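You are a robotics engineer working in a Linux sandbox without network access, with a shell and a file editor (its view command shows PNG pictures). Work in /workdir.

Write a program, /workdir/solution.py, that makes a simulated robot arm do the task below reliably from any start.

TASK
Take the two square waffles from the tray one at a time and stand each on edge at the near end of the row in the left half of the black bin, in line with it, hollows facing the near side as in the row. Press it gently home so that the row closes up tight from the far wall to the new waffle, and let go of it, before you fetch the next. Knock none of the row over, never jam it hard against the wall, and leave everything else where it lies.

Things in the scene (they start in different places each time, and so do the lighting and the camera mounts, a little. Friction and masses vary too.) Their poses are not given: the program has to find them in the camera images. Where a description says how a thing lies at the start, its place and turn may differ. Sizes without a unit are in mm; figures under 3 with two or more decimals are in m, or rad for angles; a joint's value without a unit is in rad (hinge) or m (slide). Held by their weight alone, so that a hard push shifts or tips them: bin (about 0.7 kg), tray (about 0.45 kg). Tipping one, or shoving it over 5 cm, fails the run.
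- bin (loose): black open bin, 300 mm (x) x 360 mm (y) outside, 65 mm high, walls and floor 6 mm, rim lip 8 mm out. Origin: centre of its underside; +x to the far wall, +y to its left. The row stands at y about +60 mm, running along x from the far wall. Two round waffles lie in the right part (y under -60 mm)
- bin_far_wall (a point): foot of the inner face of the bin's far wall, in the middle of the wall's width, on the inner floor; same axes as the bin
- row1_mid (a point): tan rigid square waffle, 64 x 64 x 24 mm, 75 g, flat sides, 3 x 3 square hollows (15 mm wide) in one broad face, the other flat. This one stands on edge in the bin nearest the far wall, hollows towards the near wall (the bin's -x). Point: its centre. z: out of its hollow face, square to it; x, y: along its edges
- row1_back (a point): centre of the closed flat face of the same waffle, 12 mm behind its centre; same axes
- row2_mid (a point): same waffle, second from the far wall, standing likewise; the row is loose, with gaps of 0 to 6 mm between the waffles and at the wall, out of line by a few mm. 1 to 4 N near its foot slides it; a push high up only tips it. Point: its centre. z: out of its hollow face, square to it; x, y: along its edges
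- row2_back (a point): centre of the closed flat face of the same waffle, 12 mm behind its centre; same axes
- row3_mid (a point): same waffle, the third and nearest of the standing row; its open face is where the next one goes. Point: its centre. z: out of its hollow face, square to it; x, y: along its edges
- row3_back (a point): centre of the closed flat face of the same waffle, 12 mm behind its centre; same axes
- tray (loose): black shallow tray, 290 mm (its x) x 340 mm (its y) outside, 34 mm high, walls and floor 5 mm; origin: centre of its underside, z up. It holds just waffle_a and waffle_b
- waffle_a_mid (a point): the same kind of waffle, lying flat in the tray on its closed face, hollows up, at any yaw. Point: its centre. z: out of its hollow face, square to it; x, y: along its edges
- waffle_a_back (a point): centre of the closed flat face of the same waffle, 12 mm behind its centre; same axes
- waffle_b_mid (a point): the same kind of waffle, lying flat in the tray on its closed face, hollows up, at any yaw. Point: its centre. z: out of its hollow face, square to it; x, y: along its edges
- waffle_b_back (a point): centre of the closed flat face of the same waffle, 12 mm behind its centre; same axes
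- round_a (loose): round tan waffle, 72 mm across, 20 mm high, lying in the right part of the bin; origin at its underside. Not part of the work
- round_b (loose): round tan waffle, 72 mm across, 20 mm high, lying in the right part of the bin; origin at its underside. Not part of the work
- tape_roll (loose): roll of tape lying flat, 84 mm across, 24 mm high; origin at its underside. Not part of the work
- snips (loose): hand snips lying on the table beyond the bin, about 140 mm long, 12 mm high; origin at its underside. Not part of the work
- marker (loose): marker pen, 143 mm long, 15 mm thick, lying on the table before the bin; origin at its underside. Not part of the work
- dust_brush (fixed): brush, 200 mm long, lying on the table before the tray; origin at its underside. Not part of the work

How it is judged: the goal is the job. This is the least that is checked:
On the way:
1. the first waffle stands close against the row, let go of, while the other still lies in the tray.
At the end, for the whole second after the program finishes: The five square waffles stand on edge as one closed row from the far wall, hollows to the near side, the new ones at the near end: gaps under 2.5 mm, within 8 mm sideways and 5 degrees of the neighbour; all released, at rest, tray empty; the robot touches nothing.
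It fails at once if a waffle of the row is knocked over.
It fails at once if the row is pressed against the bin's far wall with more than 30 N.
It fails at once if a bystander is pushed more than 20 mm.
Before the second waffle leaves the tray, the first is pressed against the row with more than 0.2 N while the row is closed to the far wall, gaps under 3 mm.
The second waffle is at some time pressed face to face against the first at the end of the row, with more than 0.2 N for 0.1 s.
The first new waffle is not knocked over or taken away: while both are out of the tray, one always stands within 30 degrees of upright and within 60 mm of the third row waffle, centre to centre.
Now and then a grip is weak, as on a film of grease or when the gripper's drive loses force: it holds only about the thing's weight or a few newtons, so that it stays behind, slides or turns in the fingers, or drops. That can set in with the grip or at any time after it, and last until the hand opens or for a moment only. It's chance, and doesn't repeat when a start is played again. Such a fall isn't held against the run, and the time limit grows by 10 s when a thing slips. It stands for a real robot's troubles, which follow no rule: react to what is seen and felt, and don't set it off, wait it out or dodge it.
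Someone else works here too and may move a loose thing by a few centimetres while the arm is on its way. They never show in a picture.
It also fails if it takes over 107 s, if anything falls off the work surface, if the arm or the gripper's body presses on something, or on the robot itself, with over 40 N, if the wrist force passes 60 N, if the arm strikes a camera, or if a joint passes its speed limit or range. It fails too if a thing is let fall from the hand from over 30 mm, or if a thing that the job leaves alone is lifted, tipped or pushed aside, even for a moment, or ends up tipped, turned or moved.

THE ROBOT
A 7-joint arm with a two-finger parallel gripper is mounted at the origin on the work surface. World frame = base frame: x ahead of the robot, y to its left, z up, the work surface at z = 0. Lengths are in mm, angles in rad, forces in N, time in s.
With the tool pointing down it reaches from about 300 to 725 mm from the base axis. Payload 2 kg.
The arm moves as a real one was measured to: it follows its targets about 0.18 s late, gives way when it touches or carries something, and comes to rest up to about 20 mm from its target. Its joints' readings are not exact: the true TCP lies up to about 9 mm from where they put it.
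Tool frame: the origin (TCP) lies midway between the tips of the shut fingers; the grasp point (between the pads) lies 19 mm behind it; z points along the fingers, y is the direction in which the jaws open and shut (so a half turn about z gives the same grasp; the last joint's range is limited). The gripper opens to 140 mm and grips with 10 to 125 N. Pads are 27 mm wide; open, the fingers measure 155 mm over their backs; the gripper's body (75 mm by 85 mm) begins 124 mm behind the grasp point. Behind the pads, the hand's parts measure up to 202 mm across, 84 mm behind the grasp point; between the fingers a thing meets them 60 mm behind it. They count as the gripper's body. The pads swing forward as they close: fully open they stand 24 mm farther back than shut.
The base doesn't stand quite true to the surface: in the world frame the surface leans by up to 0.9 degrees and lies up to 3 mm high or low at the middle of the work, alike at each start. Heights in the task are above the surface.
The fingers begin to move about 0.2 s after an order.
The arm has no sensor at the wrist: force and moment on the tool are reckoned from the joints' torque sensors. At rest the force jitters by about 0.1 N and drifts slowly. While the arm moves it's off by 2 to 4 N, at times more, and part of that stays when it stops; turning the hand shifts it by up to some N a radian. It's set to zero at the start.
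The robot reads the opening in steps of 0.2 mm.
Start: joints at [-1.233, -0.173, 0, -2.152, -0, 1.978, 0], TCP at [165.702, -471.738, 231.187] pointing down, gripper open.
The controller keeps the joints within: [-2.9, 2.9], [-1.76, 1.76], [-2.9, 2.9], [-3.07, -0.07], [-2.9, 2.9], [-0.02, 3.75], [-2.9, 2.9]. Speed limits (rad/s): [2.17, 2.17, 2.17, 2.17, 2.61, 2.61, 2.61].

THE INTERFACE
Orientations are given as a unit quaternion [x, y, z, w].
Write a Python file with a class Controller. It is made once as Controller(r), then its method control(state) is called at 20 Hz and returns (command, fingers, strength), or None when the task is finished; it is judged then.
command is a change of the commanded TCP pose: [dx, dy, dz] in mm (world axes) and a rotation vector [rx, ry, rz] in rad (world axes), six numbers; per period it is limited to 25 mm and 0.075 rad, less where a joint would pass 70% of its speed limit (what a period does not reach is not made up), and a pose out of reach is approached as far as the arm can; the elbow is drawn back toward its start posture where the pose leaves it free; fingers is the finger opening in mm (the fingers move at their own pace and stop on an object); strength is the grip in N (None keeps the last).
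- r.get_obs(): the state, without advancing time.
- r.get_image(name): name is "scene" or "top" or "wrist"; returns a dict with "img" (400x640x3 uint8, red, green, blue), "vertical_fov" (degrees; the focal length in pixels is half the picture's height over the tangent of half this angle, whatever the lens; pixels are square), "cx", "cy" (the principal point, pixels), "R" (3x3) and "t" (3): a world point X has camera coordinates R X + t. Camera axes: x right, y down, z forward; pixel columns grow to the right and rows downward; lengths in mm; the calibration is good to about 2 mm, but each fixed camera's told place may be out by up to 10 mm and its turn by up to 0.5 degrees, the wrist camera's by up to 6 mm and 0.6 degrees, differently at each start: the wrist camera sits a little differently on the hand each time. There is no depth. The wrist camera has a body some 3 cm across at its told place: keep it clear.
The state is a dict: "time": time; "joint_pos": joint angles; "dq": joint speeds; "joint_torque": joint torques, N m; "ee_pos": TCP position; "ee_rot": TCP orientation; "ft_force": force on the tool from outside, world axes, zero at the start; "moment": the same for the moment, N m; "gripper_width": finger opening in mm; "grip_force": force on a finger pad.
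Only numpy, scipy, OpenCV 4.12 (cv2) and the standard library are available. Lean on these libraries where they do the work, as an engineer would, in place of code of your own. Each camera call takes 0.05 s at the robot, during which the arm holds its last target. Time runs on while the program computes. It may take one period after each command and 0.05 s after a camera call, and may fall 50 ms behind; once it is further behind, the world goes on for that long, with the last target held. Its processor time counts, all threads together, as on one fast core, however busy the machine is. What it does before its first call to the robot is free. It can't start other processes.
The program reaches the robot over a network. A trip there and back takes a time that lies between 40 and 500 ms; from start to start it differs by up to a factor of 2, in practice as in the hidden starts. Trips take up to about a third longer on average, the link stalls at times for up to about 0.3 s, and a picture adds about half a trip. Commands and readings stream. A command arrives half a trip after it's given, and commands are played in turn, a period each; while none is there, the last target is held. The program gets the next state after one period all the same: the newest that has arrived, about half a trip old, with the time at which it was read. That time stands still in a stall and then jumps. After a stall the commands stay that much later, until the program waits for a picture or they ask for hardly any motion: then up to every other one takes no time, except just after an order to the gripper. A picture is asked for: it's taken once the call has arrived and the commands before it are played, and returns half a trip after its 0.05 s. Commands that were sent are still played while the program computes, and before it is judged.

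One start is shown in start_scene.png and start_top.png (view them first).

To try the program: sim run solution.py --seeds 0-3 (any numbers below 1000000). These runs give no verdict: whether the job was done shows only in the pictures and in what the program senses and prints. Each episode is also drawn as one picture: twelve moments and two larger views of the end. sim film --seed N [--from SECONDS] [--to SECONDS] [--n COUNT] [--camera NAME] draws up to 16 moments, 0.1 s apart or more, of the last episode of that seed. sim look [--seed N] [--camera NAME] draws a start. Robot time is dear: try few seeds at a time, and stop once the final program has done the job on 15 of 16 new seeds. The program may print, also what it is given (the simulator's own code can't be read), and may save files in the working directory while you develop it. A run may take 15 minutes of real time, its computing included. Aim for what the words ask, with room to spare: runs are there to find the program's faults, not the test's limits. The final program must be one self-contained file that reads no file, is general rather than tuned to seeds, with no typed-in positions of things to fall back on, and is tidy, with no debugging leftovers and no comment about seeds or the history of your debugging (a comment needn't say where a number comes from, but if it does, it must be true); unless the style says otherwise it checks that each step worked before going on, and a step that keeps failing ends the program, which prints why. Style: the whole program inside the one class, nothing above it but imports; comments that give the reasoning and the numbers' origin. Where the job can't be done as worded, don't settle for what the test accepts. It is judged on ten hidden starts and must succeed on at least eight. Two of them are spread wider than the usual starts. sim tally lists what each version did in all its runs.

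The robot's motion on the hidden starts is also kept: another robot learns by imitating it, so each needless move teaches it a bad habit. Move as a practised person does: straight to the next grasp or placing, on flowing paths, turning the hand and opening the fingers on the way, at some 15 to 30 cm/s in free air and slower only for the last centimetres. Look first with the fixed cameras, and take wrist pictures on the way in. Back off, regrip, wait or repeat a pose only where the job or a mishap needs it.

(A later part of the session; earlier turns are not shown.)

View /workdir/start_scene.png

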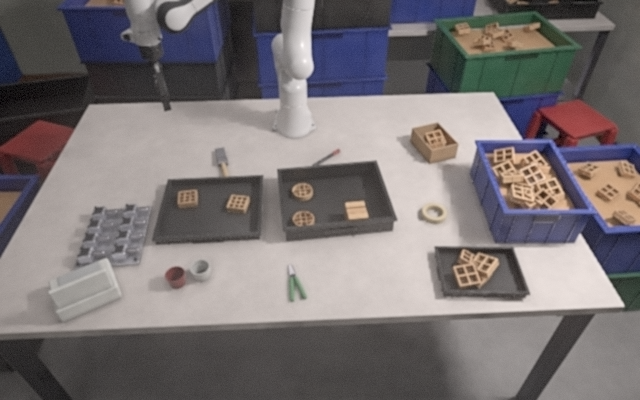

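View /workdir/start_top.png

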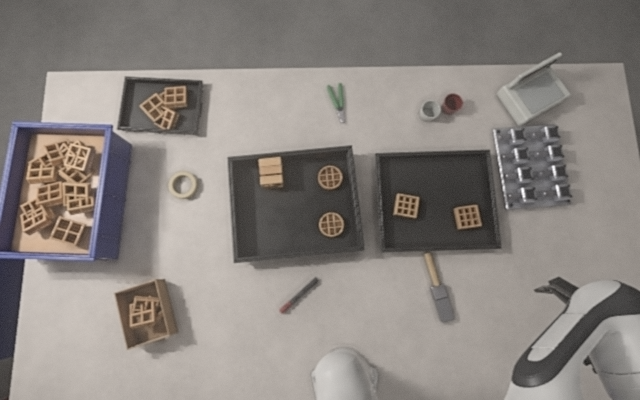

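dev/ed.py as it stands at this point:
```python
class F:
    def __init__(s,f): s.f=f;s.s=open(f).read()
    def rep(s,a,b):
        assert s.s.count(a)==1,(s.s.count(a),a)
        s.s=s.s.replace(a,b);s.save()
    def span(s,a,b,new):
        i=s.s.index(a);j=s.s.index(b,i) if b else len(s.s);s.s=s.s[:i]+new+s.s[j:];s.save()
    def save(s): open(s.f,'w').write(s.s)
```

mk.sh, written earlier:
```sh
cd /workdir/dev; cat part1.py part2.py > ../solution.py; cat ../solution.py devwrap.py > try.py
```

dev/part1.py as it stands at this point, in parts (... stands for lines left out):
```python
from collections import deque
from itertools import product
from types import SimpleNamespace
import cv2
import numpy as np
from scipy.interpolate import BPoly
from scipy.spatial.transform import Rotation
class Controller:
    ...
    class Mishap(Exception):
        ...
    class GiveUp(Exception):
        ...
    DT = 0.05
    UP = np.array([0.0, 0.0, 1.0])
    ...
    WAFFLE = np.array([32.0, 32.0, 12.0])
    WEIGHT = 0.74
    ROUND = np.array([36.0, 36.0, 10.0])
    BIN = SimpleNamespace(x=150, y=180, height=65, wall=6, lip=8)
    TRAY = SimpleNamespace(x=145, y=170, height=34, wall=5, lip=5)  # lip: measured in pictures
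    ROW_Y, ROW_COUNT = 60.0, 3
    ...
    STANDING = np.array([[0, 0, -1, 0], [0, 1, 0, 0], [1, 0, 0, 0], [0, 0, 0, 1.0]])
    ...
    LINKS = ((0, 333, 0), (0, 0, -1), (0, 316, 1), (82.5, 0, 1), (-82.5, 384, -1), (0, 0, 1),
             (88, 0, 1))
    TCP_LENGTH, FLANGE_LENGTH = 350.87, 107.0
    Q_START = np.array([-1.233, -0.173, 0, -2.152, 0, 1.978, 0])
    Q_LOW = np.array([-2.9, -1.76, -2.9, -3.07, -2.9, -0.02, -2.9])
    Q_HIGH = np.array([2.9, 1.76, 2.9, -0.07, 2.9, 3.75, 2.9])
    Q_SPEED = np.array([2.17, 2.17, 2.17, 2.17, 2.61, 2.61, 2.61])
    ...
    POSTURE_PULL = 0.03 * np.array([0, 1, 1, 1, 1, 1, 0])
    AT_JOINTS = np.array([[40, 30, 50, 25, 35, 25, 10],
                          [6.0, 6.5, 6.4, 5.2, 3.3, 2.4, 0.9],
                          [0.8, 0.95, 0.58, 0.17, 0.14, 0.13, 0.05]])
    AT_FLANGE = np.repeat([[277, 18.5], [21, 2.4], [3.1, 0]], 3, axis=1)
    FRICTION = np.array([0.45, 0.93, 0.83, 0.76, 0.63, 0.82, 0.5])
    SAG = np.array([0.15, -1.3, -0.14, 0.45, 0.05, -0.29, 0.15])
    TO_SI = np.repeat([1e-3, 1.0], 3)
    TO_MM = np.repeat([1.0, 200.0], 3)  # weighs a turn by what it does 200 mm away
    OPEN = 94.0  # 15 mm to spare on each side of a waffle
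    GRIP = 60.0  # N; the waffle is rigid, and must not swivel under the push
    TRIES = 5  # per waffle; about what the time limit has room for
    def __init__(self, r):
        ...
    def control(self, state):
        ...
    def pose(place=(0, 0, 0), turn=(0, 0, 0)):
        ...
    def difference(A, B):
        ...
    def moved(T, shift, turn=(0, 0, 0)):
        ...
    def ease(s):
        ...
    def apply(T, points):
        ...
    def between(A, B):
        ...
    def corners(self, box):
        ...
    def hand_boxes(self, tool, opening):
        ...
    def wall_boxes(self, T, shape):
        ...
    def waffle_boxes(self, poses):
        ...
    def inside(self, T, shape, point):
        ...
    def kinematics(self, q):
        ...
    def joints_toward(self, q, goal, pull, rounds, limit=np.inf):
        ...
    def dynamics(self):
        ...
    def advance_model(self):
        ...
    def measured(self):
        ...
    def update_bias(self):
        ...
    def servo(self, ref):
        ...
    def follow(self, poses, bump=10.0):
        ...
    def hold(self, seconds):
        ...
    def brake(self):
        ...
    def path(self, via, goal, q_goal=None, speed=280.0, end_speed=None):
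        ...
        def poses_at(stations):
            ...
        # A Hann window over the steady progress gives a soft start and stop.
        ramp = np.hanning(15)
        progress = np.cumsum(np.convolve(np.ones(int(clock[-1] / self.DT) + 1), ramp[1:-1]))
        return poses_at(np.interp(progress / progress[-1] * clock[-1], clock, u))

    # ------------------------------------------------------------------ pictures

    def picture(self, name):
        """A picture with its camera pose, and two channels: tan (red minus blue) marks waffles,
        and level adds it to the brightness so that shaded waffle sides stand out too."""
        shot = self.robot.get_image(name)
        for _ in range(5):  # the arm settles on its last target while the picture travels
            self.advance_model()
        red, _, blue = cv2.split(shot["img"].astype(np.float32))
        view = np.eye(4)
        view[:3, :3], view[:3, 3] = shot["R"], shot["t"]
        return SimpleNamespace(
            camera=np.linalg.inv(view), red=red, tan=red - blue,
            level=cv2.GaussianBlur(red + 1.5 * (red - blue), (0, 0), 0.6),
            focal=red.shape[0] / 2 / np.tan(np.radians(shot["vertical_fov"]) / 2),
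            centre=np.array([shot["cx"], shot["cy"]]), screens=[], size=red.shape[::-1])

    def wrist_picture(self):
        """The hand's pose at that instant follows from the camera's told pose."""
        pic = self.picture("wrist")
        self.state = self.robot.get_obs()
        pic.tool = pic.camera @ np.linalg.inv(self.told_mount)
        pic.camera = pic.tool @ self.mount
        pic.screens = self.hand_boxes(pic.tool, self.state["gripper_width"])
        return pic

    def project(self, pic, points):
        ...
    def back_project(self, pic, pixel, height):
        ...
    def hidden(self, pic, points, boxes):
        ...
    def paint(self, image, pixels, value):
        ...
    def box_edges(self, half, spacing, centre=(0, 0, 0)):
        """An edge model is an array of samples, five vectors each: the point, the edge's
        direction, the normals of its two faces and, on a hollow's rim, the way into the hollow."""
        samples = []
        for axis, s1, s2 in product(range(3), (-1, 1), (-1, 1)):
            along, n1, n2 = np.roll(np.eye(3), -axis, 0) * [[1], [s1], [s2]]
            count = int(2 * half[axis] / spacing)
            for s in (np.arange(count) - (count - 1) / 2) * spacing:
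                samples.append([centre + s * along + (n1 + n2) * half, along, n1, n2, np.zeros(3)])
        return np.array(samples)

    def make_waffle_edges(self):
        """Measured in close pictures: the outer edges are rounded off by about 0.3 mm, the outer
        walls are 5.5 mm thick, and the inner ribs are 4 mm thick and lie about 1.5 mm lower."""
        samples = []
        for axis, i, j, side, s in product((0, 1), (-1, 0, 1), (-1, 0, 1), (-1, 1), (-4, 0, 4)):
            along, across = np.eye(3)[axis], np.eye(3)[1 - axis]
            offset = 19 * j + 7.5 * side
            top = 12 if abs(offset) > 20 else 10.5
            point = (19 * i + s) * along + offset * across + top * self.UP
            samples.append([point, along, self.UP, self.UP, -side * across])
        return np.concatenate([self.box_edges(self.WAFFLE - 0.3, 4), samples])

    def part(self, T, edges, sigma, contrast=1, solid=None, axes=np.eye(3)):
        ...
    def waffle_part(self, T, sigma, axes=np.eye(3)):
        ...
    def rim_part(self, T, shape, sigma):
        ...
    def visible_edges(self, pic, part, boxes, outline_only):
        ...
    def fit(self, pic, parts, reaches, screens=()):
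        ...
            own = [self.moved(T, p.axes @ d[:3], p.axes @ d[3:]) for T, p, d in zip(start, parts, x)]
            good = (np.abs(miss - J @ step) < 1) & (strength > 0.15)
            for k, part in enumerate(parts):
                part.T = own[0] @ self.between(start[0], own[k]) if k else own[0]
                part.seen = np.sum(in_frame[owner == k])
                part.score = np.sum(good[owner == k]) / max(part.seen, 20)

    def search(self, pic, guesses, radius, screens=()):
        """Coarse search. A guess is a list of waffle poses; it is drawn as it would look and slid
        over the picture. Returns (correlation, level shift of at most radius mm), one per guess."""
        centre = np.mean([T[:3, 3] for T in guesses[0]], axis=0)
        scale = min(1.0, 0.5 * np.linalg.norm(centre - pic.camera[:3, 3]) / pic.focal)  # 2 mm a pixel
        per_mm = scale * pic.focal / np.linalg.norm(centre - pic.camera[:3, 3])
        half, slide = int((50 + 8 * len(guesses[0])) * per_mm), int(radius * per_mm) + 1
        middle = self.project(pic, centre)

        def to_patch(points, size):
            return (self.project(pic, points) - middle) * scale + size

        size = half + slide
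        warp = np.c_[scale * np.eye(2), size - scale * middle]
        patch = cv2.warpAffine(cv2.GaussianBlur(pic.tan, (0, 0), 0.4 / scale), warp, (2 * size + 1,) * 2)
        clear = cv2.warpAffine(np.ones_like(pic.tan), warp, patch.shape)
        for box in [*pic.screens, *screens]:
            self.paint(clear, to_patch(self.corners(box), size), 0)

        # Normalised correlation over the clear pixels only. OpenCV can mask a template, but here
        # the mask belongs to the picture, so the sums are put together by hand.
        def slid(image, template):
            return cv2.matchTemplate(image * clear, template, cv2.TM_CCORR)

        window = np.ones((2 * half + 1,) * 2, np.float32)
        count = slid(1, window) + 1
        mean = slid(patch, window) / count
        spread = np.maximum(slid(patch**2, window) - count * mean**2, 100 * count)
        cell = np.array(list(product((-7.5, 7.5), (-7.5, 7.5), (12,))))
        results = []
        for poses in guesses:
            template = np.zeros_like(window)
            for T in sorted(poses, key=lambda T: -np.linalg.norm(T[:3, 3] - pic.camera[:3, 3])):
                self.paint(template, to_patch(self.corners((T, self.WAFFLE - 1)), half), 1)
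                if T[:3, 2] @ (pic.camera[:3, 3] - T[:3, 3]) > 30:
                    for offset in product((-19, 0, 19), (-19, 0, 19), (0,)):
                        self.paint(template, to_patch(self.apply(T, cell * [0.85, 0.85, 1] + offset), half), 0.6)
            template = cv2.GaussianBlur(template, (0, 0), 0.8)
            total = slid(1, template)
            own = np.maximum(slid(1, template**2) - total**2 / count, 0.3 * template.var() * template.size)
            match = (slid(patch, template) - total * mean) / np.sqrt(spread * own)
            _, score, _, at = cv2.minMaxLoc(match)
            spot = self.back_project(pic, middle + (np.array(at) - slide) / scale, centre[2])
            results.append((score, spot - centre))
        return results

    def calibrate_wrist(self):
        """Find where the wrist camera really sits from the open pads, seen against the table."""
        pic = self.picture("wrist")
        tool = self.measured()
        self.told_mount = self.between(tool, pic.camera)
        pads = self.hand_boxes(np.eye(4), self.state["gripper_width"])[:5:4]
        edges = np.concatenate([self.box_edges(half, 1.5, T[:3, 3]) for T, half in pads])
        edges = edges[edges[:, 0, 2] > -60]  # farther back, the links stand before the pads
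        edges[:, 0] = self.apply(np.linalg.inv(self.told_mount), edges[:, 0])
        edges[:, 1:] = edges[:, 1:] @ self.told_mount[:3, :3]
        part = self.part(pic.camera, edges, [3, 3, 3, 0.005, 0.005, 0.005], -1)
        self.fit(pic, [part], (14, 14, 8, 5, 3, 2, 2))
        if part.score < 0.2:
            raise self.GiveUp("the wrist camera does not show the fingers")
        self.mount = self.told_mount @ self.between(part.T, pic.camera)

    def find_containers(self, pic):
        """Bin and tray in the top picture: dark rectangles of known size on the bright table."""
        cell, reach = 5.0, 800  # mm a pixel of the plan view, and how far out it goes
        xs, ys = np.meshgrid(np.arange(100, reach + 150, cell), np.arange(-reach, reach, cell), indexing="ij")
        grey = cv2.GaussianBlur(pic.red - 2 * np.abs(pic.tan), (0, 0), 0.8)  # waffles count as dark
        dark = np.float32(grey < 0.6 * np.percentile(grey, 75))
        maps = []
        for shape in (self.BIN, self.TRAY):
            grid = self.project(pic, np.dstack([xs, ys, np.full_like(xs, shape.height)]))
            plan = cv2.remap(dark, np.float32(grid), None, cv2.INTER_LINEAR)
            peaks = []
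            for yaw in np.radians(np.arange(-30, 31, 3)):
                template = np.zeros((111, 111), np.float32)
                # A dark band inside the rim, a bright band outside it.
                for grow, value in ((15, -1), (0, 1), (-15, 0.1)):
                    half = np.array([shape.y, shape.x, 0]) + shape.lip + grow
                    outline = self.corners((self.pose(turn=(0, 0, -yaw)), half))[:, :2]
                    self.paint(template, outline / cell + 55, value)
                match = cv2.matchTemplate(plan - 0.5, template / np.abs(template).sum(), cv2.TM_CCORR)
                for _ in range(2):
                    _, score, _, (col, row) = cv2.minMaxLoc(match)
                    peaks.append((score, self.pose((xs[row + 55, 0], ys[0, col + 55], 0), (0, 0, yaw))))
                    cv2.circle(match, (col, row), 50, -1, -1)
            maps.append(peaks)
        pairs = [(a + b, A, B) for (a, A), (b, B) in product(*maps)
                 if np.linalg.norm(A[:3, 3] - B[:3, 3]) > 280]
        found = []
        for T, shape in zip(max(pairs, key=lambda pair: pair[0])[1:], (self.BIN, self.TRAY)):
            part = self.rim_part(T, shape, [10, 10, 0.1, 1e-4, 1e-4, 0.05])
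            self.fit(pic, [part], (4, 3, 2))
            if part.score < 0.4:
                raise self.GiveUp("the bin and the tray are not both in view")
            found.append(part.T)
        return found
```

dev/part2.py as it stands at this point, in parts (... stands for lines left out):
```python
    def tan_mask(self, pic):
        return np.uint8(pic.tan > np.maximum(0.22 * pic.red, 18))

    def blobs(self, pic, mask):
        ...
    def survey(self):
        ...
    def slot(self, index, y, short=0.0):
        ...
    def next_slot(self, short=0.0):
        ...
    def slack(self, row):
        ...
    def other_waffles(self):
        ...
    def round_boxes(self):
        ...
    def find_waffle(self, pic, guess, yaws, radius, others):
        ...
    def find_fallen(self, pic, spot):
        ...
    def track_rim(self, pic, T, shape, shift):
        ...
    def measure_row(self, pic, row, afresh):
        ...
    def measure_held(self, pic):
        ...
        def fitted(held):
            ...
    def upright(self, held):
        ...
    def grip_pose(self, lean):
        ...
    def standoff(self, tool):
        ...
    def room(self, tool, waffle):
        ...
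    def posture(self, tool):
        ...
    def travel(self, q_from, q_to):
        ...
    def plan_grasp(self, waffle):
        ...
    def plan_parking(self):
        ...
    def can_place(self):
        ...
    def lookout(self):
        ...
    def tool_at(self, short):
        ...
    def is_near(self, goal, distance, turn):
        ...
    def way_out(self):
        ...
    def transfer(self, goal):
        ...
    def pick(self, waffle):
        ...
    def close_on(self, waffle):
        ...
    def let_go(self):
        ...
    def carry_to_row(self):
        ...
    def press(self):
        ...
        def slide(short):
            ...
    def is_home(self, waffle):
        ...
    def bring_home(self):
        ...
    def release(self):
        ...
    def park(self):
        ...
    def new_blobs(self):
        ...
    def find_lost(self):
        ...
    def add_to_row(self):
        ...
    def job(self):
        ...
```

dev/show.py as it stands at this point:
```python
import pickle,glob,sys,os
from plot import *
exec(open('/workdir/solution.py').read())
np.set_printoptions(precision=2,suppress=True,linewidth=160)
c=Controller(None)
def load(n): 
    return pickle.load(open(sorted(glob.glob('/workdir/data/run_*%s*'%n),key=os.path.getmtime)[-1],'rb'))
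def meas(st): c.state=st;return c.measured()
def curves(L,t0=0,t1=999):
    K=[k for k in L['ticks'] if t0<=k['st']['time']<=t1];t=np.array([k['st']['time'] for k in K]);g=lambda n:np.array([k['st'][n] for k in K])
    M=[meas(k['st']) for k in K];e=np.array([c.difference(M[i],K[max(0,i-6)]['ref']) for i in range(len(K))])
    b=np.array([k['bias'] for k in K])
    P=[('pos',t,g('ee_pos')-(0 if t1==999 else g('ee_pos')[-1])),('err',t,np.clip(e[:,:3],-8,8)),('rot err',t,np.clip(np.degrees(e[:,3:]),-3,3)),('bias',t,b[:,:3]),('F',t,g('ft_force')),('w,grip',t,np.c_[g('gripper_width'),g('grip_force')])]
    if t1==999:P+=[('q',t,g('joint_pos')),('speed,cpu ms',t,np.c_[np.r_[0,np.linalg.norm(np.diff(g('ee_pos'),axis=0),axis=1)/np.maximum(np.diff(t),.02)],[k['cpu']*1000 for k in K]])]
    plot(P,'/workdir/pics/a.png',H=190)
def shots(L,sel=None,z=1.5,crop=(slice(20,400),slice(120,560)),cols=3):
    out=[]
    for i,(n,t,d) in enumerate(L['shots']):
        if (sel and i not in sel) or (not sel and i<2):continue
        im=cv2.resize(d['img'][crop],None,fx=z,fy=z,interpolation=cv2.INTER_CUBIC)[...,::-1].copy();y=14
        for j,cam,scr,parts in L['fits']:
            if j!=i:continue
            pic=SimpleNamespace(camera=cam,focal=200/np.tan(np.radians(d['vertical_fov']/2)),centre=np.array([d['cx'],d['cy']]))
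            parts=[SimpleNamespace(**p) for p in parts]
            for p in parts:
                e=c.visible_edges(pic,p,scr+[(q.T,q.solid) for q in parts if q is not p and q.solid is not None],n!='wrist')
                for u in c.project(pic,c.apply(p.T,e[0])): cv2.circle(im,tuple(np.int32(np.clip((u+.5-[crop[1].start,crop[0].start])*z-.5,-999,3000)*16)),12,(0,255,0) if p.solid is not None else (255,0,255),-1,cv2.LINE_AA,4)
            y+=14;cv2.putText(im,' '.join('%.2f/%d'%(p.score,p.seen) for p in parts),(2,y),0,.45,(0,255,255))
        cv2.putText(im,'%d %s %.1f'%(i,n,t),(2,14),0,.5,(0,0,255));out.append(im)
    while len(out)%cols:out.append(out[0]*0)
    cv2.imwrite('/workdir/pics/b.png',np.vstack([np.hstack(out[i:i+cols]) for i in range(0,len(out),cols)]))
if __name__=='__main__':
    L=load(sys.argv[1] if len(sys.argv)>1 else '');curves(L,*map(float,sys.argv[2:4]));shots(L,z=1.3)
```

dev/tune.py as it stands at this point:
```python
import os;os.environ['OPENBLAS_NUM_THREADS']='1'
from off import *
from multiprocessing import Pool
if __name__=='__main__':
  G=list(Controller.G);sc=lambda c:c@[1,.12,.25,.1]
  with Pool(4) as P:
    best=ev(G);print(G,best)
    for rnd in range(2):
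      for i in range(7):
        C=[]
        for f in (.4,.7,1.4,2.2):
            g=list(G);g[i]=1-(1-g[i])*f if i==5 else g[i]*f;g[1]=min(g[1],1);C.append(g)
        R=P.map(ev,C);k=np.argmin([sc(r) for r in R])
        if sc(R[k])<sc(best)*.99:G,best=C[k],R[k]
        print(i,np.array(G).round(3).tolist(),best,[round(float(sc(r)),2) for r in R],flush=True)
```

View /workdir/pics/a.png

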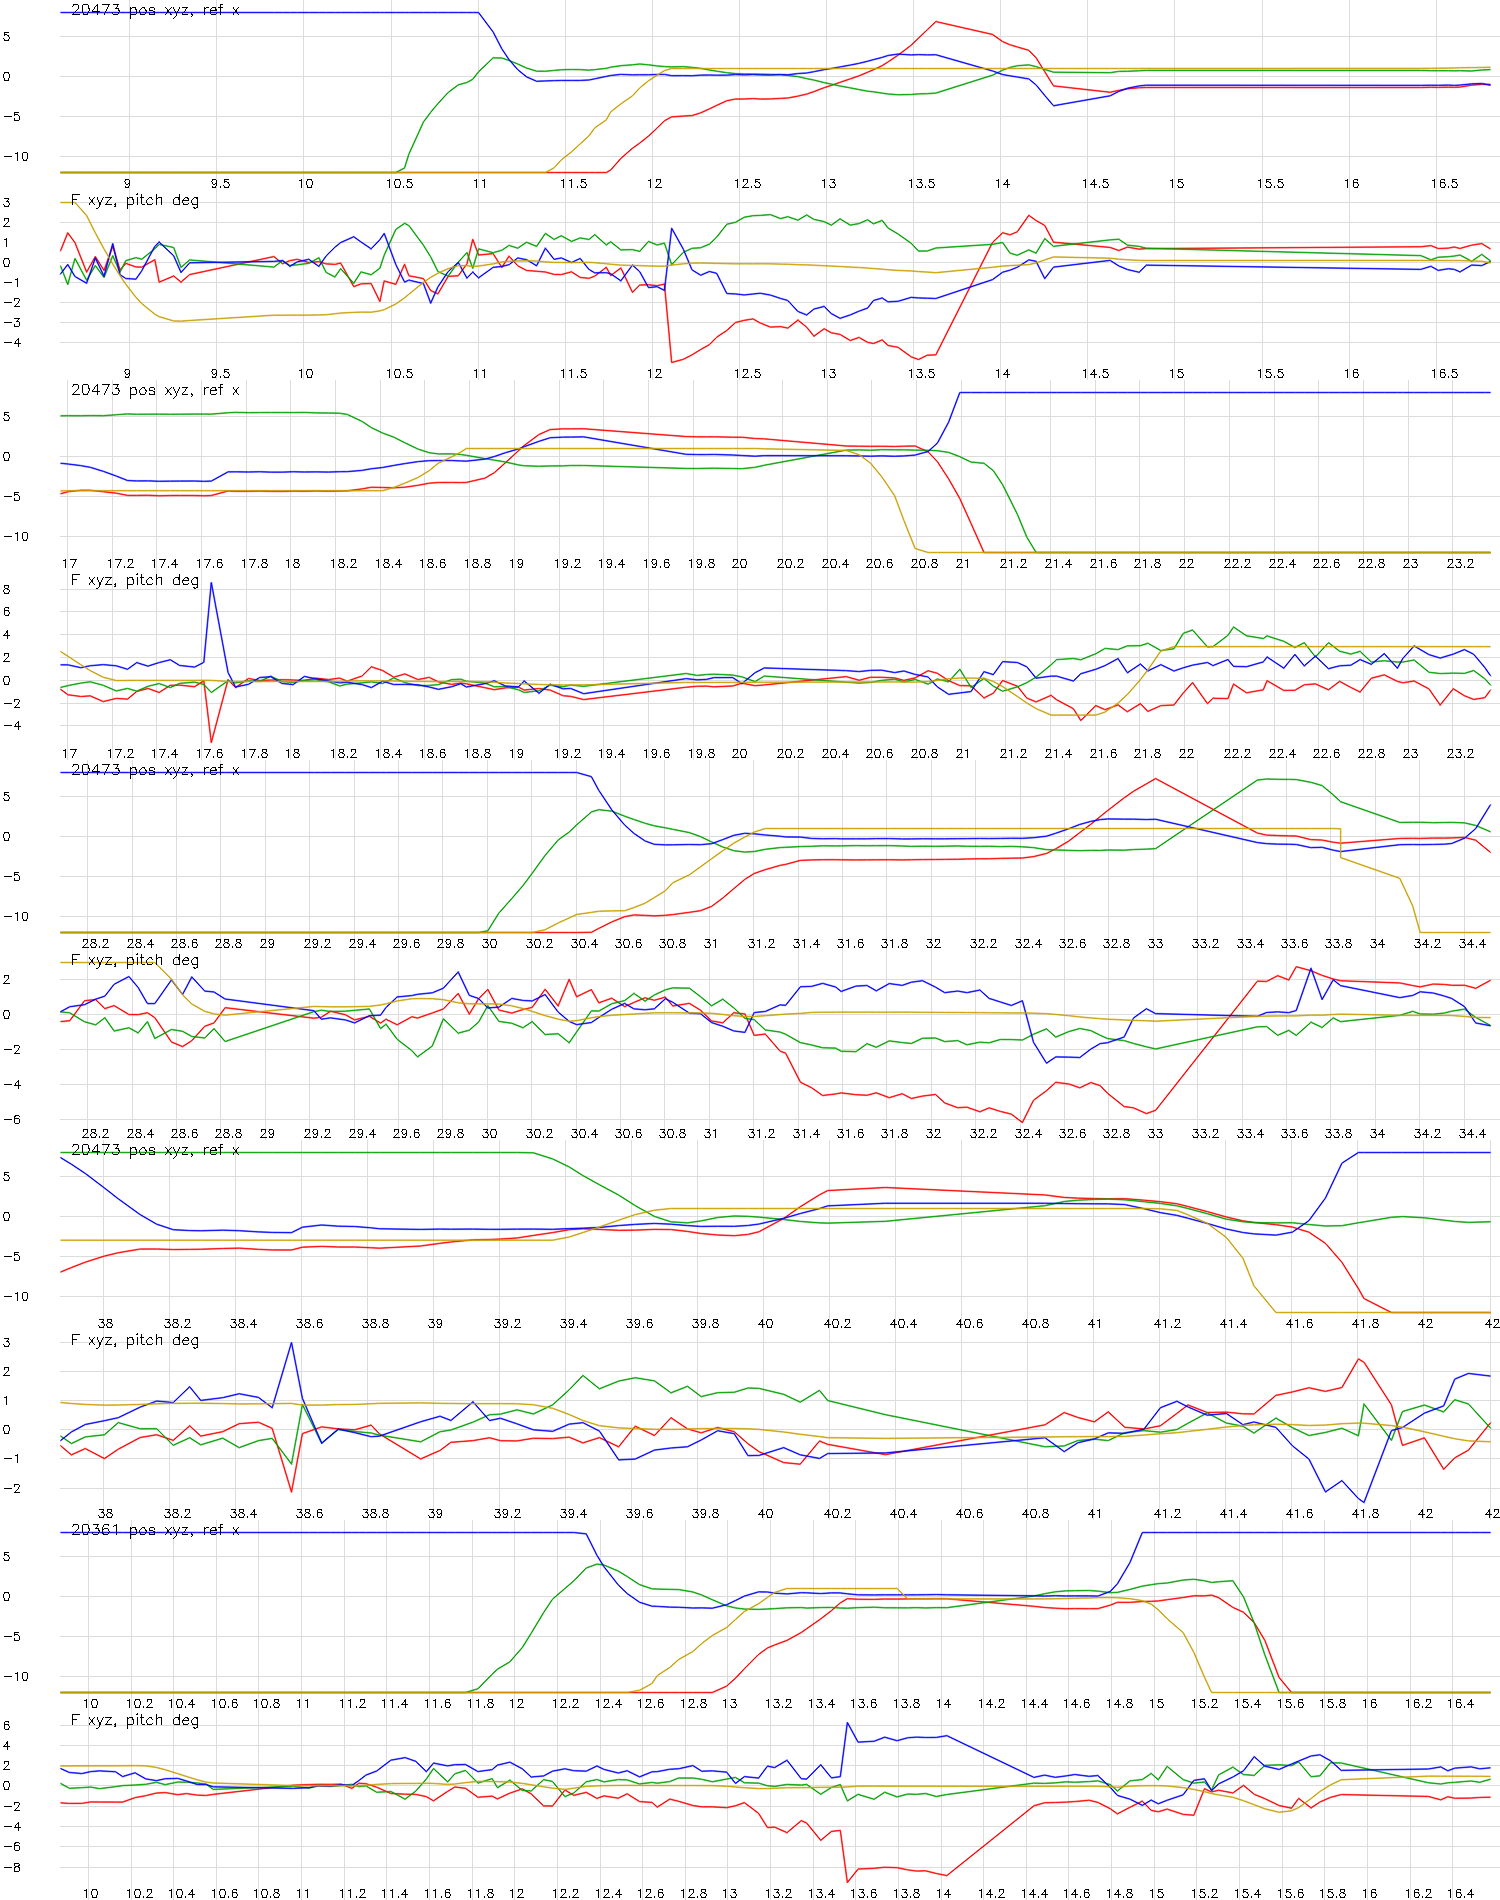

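```bash
cd /workdir/dev; python - <<'E'
from ed import F
f=F('part1.py')
f.span("    def picture(","    def wrist_picture",'''    def picture(self, name):
        """A picture with its camera pose and two channels. Brightness is sharp, but a shaded
        waffle can be as dark as the bin. Tan, the share of red over blue, is blurred by a few
        pixels but marks waffles in any light."""
        shot = self.robot.get_image(name)
        for _ in range(5):  # the arm settles on its last target while the picture travels
            self.advance_model()
        red, green, blue = cv2.split(shot["img"].astype(np.float32))
        view = np.eye(4)
        view[:3, :3], view[:3, 3] = shot["R"], shot["t"]
        return SimpleNamespace(
            camera=np.linalg.inv(view), screens=[], size=np.array(red.shape[::-1]),
            focal=len(red) / 2 / np.tan(np.radians(shot["vertical_fov"]) / 2),
            centre=np.array([shot["cx"], shot["cy"]]),
            bright=cv2.GaussianBlur((red + green) / 2, (0, 0), 0.6),
            tan=np.clip((red - blue) / (cv2.GaussianBlur(red, (0, 0), 1.5) + 25) / 0.28, 0, 1))

''')
f.span("    def part(","    def search(",'''    def part(self, T, edges, sigma, is_waffle=False, axes=np.eye(3)):
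        """Something to fit: a waffle, or a black thing before a bright ground. sigma says how
        far it may lie from T, along and about the given axes."""
        return SimpleNamespace(T=T, edges=edges, sigma=np.array(sigma, float), is_waffle=is_waffle,
                               axes=axes, score=0.0, seen=0)

    def waffle_part(self, T, sigma, axes=np.eye(3)):
        return self.part(T, self.waffle_edges, sigma, True, axes)

    def rim_part(self, T, shape, sigma):
        half = np.array([shape.x + shape.lip, shape.y + shape.lip, 1.5])
        return self.part(T, self.box_edges(half, 6, (0, 0, shape.height - 1.5)), sigma)

    def visible_edges(self, pic, part, boxes, detail):
        """The part's edge samples that are in view: points, directions, and the way out of the
        part. Without detail it is the outline only."""
        point, along, n1, n2 = part.edges.transpose(1, 0, 2)
        sight = self.apply(np.linalg.inv(part.T), pic.camera[:3, 3]) - point
        sight /= np.linalg.norm(sight, axis=1, keepdims=True)
        f1, f2 = (sight * n1).sum(1), (sight * n2).sum(1)
        keep = (f1 > 0) != (f2 > 0)
        if detail and part.is_waffle:
            keep |= np.minimum(f1, f2) > 0.25
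        keep[keep] = ~self.hidden(pic, self.apply(part.T, point[keep]), boxes)
        return point[keep], along[keep], (n1 + n2)[keep]

    def find_edges(self, pic, pixels, normals, on_waffle, reach, detail):
        """The strongest step within reach along each normal, to a fraction of a pixel, and how
        clear it is, from 0 to 1. A waffle's outline is where the tan ends. In detail, its edges
        are steps of brightness either way, since which side is lit depends on the lamps."""
        steps = np.arange(-reach - 1, reach + 1.1, 0.5)
        probes = np.float32(pixels[:, None] + steps[:, None] * normals[:, None])
        bright, tan = (cv2.remap(image, probes, None, cv2.INTER_CUBIC, borderMode=cv2.BORDER_REPLICATE)
                       for image in (pic.bright, pic.tan))
        rise = (bright[:, 2:] - bright[:, :-2]) / (0.1 * bright.mean(1, keepdims=True) + 6)
        rise[on_waffle] = np.abs(rise[on_waffle]) if detail else 7 * (tan[:, :-2] - tan[:, 2:])[on_waffle]
        best = 1 + np.argmax(rise[:, 1:-1] / (1 + 0.5 * (steps[2:-2] / reach)**2), axis=1)
        left, peak, right = (rise[np.arange(len(best)), best + k] for k in (-1, 0, 1))
        fraction = np.clip((right - left) / np.maximum(2 * peak - left - right, 1e-4), -2, 2)
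        return steps[best + 1] + 0.25 * fraction, np.clip(peak - 0.1, 0, 1)

    def fit(self, pic, parts, reaches, screens=()):
        """Fit the parts' edges to the picture by reweighted Gauss-Newton. The first part carries
        the others. reaches gives the search range in pixels for each round; the ribs, which are
        easily mistaken for each other, only join in at short range. Each part gets a score, the
        share of its visible edge that was found where the fit puts it."""
        start = [part.T for part in parts]
        x = np.zeros((len(parts), 6))
        prior = np.concatenate([part.sigma for part in parts])**-2.0
        detail = None
        for reach in reaches:
            if detail != (reach <= 3):
                detail = reach <= 3
                edges = []
                for part in parts:
                    others = self.waffle_boxes(p.T for p in parts if p is not part and p.is_waffle)
                    edges.append(self.visible_edges(pic, part, [*pic.screens, *screens, *others], detail))
                owner = np.repeat(np.arange(len(parts)), [len(e[0]) for e in edges])
            if len(owner) < 12:
                return
            points = np.vstack([self.apply(p.T, e[0]) for p, e in zip(parts, edges)])
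            along, outward = (np.vstack([e[k] @ p.T[:3, :3].T for p, e in zip(parts, edges)])
                              for k in (1, 2))
            pixels = self.project(pic, points)
            # How each pixel moves per mm of its point along the world's axes.
            flow = (self.project(pic, points[:, None] + 0.01 * np.eye(3)) - pixels[:, None]) / 0.01
            normals = np.einsum("ni,nij->nj", along, flow)[:, ::-1] * [1, -1]
            normals /= np.linalg.norm(normals, axis=1, keepdims=True) + 1e-12
            normals[np.einsum("ni,nij,nj->n", outward, flow, normals) < 0] *= -1
            slope = np.einsum("nij,nj->ni", flow, normals)

            on_waffle = np.array([part.is_waffle for part in parts])[owner]
            miss, clarity = self.find_edges(pic, pixels, normals, on_waffle, reach, detail)
            in_frame = ((pixels > reach) & (pixels < pic.size - 1 - reach)).all(1)
            clarity *= in_frame

            J = np.zeros((len(owner), len(parts), 6))
            for k, part in enumerate(parts):
                mine = (owner == k) | (k == 0)
                lever = points[mine] - part.T[:3, 3]
                J[mine, k] = np.hstack([slope[mine] @ part.axes, np.cross(lever, slope[mine]) @ part.axes])
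            J = J.reshape(len(owner), -1)
            step = np.zeros(x.size)
            for _ in range(3):
                # Neighbouring samples err together, so each counts as no better than 1.5 pixels.
                weight = clarity / (1 + ((miss - J @ step) / (0.4 * reach))**2)**2 / 1.5**2
                step = np.linalg.solve(J.T * weight @ J + np.diag(prior),
                                       J.T @ (weight * miss) - prior * x.ravel())
            x += step.reshape(x.shape)
            own = [self.moved(T, p.axes @ d[:3], p.axes @ d[3:]) for T, p, d in zip(start, parts, x)]
            good = (np.abs(miss - J @ step) < 1) & (clarity > 0.15)
            for k, part in enumerate(parts):
                part.T = own[0] @ self.between(start[0], own[k]) if k else own[0]
                part.seen = np.sum(in_frame[owner == k])
                part.score = np.sum(good[owner == k]) / max(part.seen, 20)

''')
f.rep('''five vectors each: the point, the edge's
        direction, the normals of its two faces and, on a hollow's rim, the way into the hollow."""''','''four vectors each: the point, the edge's
        direction, and the normals of the two faces that meet there."""''')
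f.rep(", along, n1, n2, np.zeros(3)])",", along, n1, n2])")
f.rep("self.UP, self.UP, -side * across])","self.UP, self.UP])")
f.rep("0.005, 0.005, 0.005], -1)","0.005, 0.005, 0.005])")
f.rep("grey = cv2.GaussianBlur(pic.red - 2 * np.abs(pic.tan), (0, 0), 0.8)","grey = pic.bright * (pic.tan < 0.6)")
f.rep("cv2.GaussianBlur(pic.tan, (0, 0), 0.4 / scale)","cv2.GaussianBlur(pic.tan * (0.6 + pic.bright / 400), (0, 0), 0.4 / scale)")
f.rep("100 * count","0.01 * count")
f.rep("+ offset), half), 0.6)","+ offset), half), 0.75)")
f=F('part2.py')
f.rep("np.uint8(pic.tan > np.maximum(0.22 * pic.red, 18))","np.uint8(pic.tan > 0.6)")
f=F('show.py')
f.s=f.s.replace("q.T,q.solid) for q in parts if q is not p and q.solid is not None],n!='wrist')","q.T,c.WAFFLE) for q in parts if q is not p and q.is_waffle],True)").replace("p.solid is not None","p.is_waffle");f.save()
E
cat > rp.py <<'E'
# replays the logged pictures through the current vision code
import os;os.environ['OPENBLAS_NUM_THREADS']='1'
import show,sys,pickle,glob,numpy as np,cv2
from show import Controller
class Rb:
    def get_image(s,n): return s.d
    def get_obs(s): return s.o
class C(Controller):
    def fit(s,pic,parts,reaches,screens=()):
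        Controller.fit(s,pic,parts,reaches,screens);s.F.append((s.idx,pic.camera.copy(),[*pic.screens,*screens],[dict(vars(p)) for p in parts]))
def replay(n,cls=C,quiet=False):
    L=show.load(n);r=Rb();c=cls(r);c.F=[];j=0;P=(lambda *a:0) if quiet else print;res=[]
    for i,(name,t,d) in enumerate(L['shots'][:-1]):
        snap=pickle.loads(L['ev'][i]);r.d=d;c.idx=i
        if i==0: c.state=snap['state'];c.calibrate_wrist();continue
        if i==1: c.survey();P(n,'top slack %.1f'%c.slack(c.row),'scores',[round(float(p['score']),2) for f in c.F for p in f[3]]);continue
        if name!='wrist':continue
        r.o=L['obs'][j];j+=1;snap.pop('mount');vars(c).update(snap);pic=c.wrist_picture();c.holding=r.o['grip_force']>1;z=pic.tool[2,3]
        if c.holding:
            slip=c.measure_held(pic);hs=max(f[3][0]['score'] for f in c.F if f[0]==i);h=c.held
            row=c.row if z>80 else [c.slot(k,T[1,3]) for k,T in enumerate(c.row)];b0=c.bin
            rim,W=c.measure_row(pic,row,z>80)
            P('  %2d %s held %.2f'%(i,'look ' if z>80 else 'press',hs),h[:3,3].round(1),'lean %.1f'%np.degrees(np.arctan2(-h[2,0],-h[2,2])),'rim %.2f end %.2f'%(rim.score,W[-1].score),'slack %.1f'%c.slack(c.row),'bin z %.1f'%c.bin[2,3],np.degrees(c.bin[:2,2]).round(1),'' if z>80 else (c.difference(c.between(c.bin,pic.tool@h),c.next_slot())*np.repeat([1,57],3)).round(1))
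        elif pic.tool[1,3]<0:
            W=snap.get('last_seen')
            if W is None:continue
            p=c.find_waffle(pic,W,np.radians([0,-13,13,-26,26,-39,39]),60,c.other_waffles());P('  %2d pick %.2f'%(i,p.score),(p.T-W)[:3,3].round(1),np.degrees(p.T[:2,2]).round(1))
        else:
            row=list(c.row)
            if 'last_seen' in snap: row.append(c.slot(len(row),row[-1][1,3]))
            rim,W=c.measure_row(pic,row,True);P('  %2d free rim %.2f end %.2f'%(i,rim.score,W[-1].score),'slacks',np.round([c.slack(c.row[:k+1]) for k in range(len(row))],1),'bin z %.1f'%c.bin[2,3],np.degrees(c.bin[:2,2]).round(1))
    L['fits']=c.F;return L
if __name__=='__main__':
    for n in sys.argv[1:]: L=replay(n)
    show.shots(L,z=1.3)
E
sh mk.sh; python rp.py 19925 20508 20473 20328 20361
```

View /workdir/pics/b.png

```text
19925 top slack 9.0 scores [0.61, 1.0, 0.96, 1.0, 0.98, 0.81, 0.97, 0.8, 0.7]
   3 look  held 0.80 [ 5.3 -0.1 -4.2] lean 47.4 rim 0.79 end 0.76 slack 5.3 bin z 2.0 [ 0.1 -1.1] 
   4 press held 0.66 [ 5.2 -0.2 -4.6] lean 48.1 rim 0.97 end 0.25 slack -0.7 bin z 1.8 [ 0.4 -1.2] [ 4.1  1.8  0.1 -0.1 -1.8  0.1]
   5 free rim 0.97 end 0.26 slacks [-0.3  0.5  0.  -1.5 -5.8] bin z 2.5 [ 2.  -1.7]
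   6 pick 0.00 [-37.1  58.3   0. ] [ 0.3 -0.2]
   7 look  held 0.80 [ 6.2 -0.1 -2. ] lean 48.3 rim 0.99 end 0.72 slack 0.2 bin z 0.6 [ 0.2 -1.3] 
   8 press held 0.71 [ 6.2 -0.2 -2. ] lean 48.1 rim 1.00 end 0.30 slack -0.3 bin z 2.0 [ 0.6 -1.4] [ 3.4  3.8  0.1  0.4 -0.8 -0. ]
   9 free rim 0.95 end 0.53 slacks [-0.2  0.1 -0.  -0.1 -2.8 -4. ] bin z 1.1 [ 2.6 -1.9]
  10 free rim 0.38 end 0.84 slacks [ 1.  -0.7 -0.6 -0.7  1.1 -2.6] bin z 2.4 [ 0.6 -1.5]
20508 top slack 12.9 scores [0.61, 0.88, 0.99, 0.82, 0.93, 0.74, 0.62, 0.71, 0.69]
   2 pick 0.99 [ 10.7 -21.3   4.8] [-0.6  0.5]
   3 look  held 0.85 [ 7.9  0.2 -5.1] lean 47.7 rim 0.79 end 0.78 slack 11.3 bin z 1.4 [ 0.4 -0.9] 
   4 press held 0.80 [ 1.4  0.3 -8.4] lean 45.7 rim 0.88 end 0.21 slack -0.5 bin z -0.7 [ 0.5 -1. ] [-5.3 -0.7  2.5 -0.1  0.4  0.6]
   5 look  held 0.87 [ 1.3  0.3 -7.9] lean 45.4 rim 0.86 end 0.51 slack 1.8 bin z 1.1 [ 0.5 -0.5] 
   6 press held 0.81 [-0.5  0.3 -8.8] lean 43.7 rim 0.65 end 0.00 slack -0.0 bin z 2.4 [ 0.5 -1.2] [ 5.7  3.   5.2 -0.  -0.3  0.3]
   7 free rim 0.45 end 0.73 slacks [ 0.   0.3  0.3 -1.4] bin z 2.3 [ 0.9 -1. ]
   8 free rim 0.55 end 0.70 slacks [-3.  -0.2  0.9  0.2] bin z 2.1 [ 0.6 -1.3]
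   9 press held 0.77 [ 5.8  0.2 -6.2] lean 42.6 rim 0.79 end 0.10 slack -0.0 bin z 2.2 [ 0.6 -1.2] [ 6.2  0.9  5.2  0.4 -0.9  0.1]
  10 free rim 0.86 end 0.68 slacks [-1.3 -0.2 -0.1  0.4] bin z 2.0 [ 0.7 -1.6]
  11 pick 0.97 [-13.8   2.9  -6.6] [1.  0.4]
  12 look  held 0.82 [ 6.1  0.3 -2.3] lean 42.0 rim 0.83 end 0.78 slack 3.3 bin z 1.1 [-0.1 -1.5] 
  13 press held 0.74 [ 6.5 -0.1 -1.3] lean 40.7 rim 0.05 end 0.05 slack -0.2 bin z 2.1 [-0.5 -1.8] [ 0.1  2.6  1.8  0.  -0.5  0.2]
  14 look  held 0.85 [ 6.3  0.2 -2.1] lean 41.4 rim 0.72 end 0.79 slack -0.3 bin z 2.2 [ 0.2 -1.6] 
  15 press held 0.63 [ 5.9  0.1 -2.3] lean 44.5 rim 0.81 end 0.15 slack -0.1 bin z 0.1 [ 0.1 -1.8] [10.5  0.7  4.8 -0.4 -5.1  0.4]
  16 free rim 0.70 end 0.45 slacks [-1.8 -1.2 -0.4  2.   3.6] bin z -0.2 [-0.2 -2. ]
20473 top slack 8.7 scores [0.62, 0.57, 0.97, 0.55, 0.91, 0.69, 0.93, 0.74, 0.58]
   2 pick 0.89 [13.3 -6.2  4.3] [-0.6 -0.1]
   3 look  held 0.89 [ 7.6 -0.1 -4.3] lean 47.6 rim 1.00 end 0.81 slack 6.3 bin z 0.1 [-0.4 -1.2] 
   4 press held 0.81 [ 7.3  0.2 -5.8] lean 48.8 rim 0.94 end 0.60 slack -3.0 bin z -0.1 [-0.2 -1.2] [ 4.1  2.1  5.2 -0.2  1.4  0.6]
   5 free rim 0.84 end 0.76 slacks [-0.7 -1.4 -2.6  3.9] bin z 0.7 [-0.2 -1. ]
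   6 free rim 0.84 end 0.75 slacks [-0.8 -1.  -2.6  3.7] bin z 1.0 [-0.1 -1.1]
   7 free rim 0.84 end 0.74 slacks [-0.7 -1.1 -2.6  3.6] bin z 1.1 [-0.1 -1.1]
   8 press held 0.80 [ 6.4  0.3 -7.4] lean 46.6 rim 1.00 end 0.90 slack -1.4 bin z -0.0 [-0.2 -1.3] [ 3.2 -2.   4.9 -0.2 -0.1  0.1]
   9 free rim 0.87 end 0.72 slacks [-0.7 -2.5 -0.5  0.9] bin z 0.8 [ 0.2 -1.4]
  10 pick 0.91 [-12.2   0.2  -2.6] [1.2 1.2]
  11 look  held 0.84 [ 5.4  0.1 -4.1] lean 47.8 rim 0.99 end 0.79 slack 1.7 bin z 0.5 [-0.4 -1.6] 
  12 press held 0.74 [ 5.3  0.4 -5. ] lean 48.0 rim 0.95 end 0.30 slack -0.3 bin z 0.3 [-0.2 -1.5] [ 6.6  1.7  2.9  0.2 -1.3 -0.3]
  13 free rim 0.82 end 0.54 slacks [-3.9 -2.2 -3.1  3.7  3. ] bin z 1.0 [-0.6 -1.1]
  14 free rim 0.84 end 0.52 slacks [-3.8 -2.8 -0.   2.8  1.8] bin z 0.7 [-0.6 -0.9]
  15 press held 0.84 [ 5.5  0.3 -4.6] lean 47.7 rim 0.92 end 0.30 slack -0.0 bin z 0.4 [-0.2 -1.5] [ 5.8  0.5  3.2  0.1 -1.2  0.1]
  16 free rim 0.89 end 0.91 slacks [-3.2 -3.  -0.6 -1.6  1.4] bin z 0.8 [ 0.  -1.4]
20328 top slack 7.1 scores [0.58, 0.98, 0.71, 0.99, 0.83, 0.86, 0.51, 0.68, 0.71]
   2 pick 0.98 [-9.6  7.1 -2.4] [ 1.2 -0.2]
   3 look  held 0.70 [ 3.3 -0.1 -4.8] lean 44.0 rim 0.79 end 0.43 slack 13.4 bin z -10.8 [-2.1 -0.5] 
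   4 look  held 0.71 [ 3.4 -0.  -4.7] lean 43.0 rim 0.86 end 0.43 slack 17.9 bin z -12.0 [-1. -1.] 
20361 top slack 7.0 scores [0.59, 1.0, 0.88, 0.99, 0.84, 0.91, 0.84, 0.74, 0.69]
   2 pick 1.00 [-8.9 -1.8  2.7] [-0.6  0.3]
   3 look  held 0.73 [ 7.2  0.  -5.4] lean 47.0 rim 0.55 end 0.59 slack 7.0 bin z -1.2 [-0.4 -1.5] 
   4 look  held 0.79 [ 7.2  0.  -5.3] lean 47.2 rim 0.81 end 0.68 slack 5.6 bin z 0.0 [-0.5 -1.7] 
   5 press held 0.61 [ 6.5  0.4 -7.8] lean 48.2 rim 0.03 end 0.20 slack -0.0 bin z 2.0 [-0.5 -1.5] [-2.4  3.   3.2  0.  -2.  -0.1]
   6 look  held 0.78 [ 7.3  0.1 -5.1] lean 47.1 rim 0.82 end 0.66 slack -0.7 bin z 0.3 [-0.3 -1.8] 
   7 look  held 0.81 [ 7.2  0.1 -5.5] lean 47.6 rim 0.82 end 0.60 slack -0.6 bin z 0.6 [-0. -2.]
```

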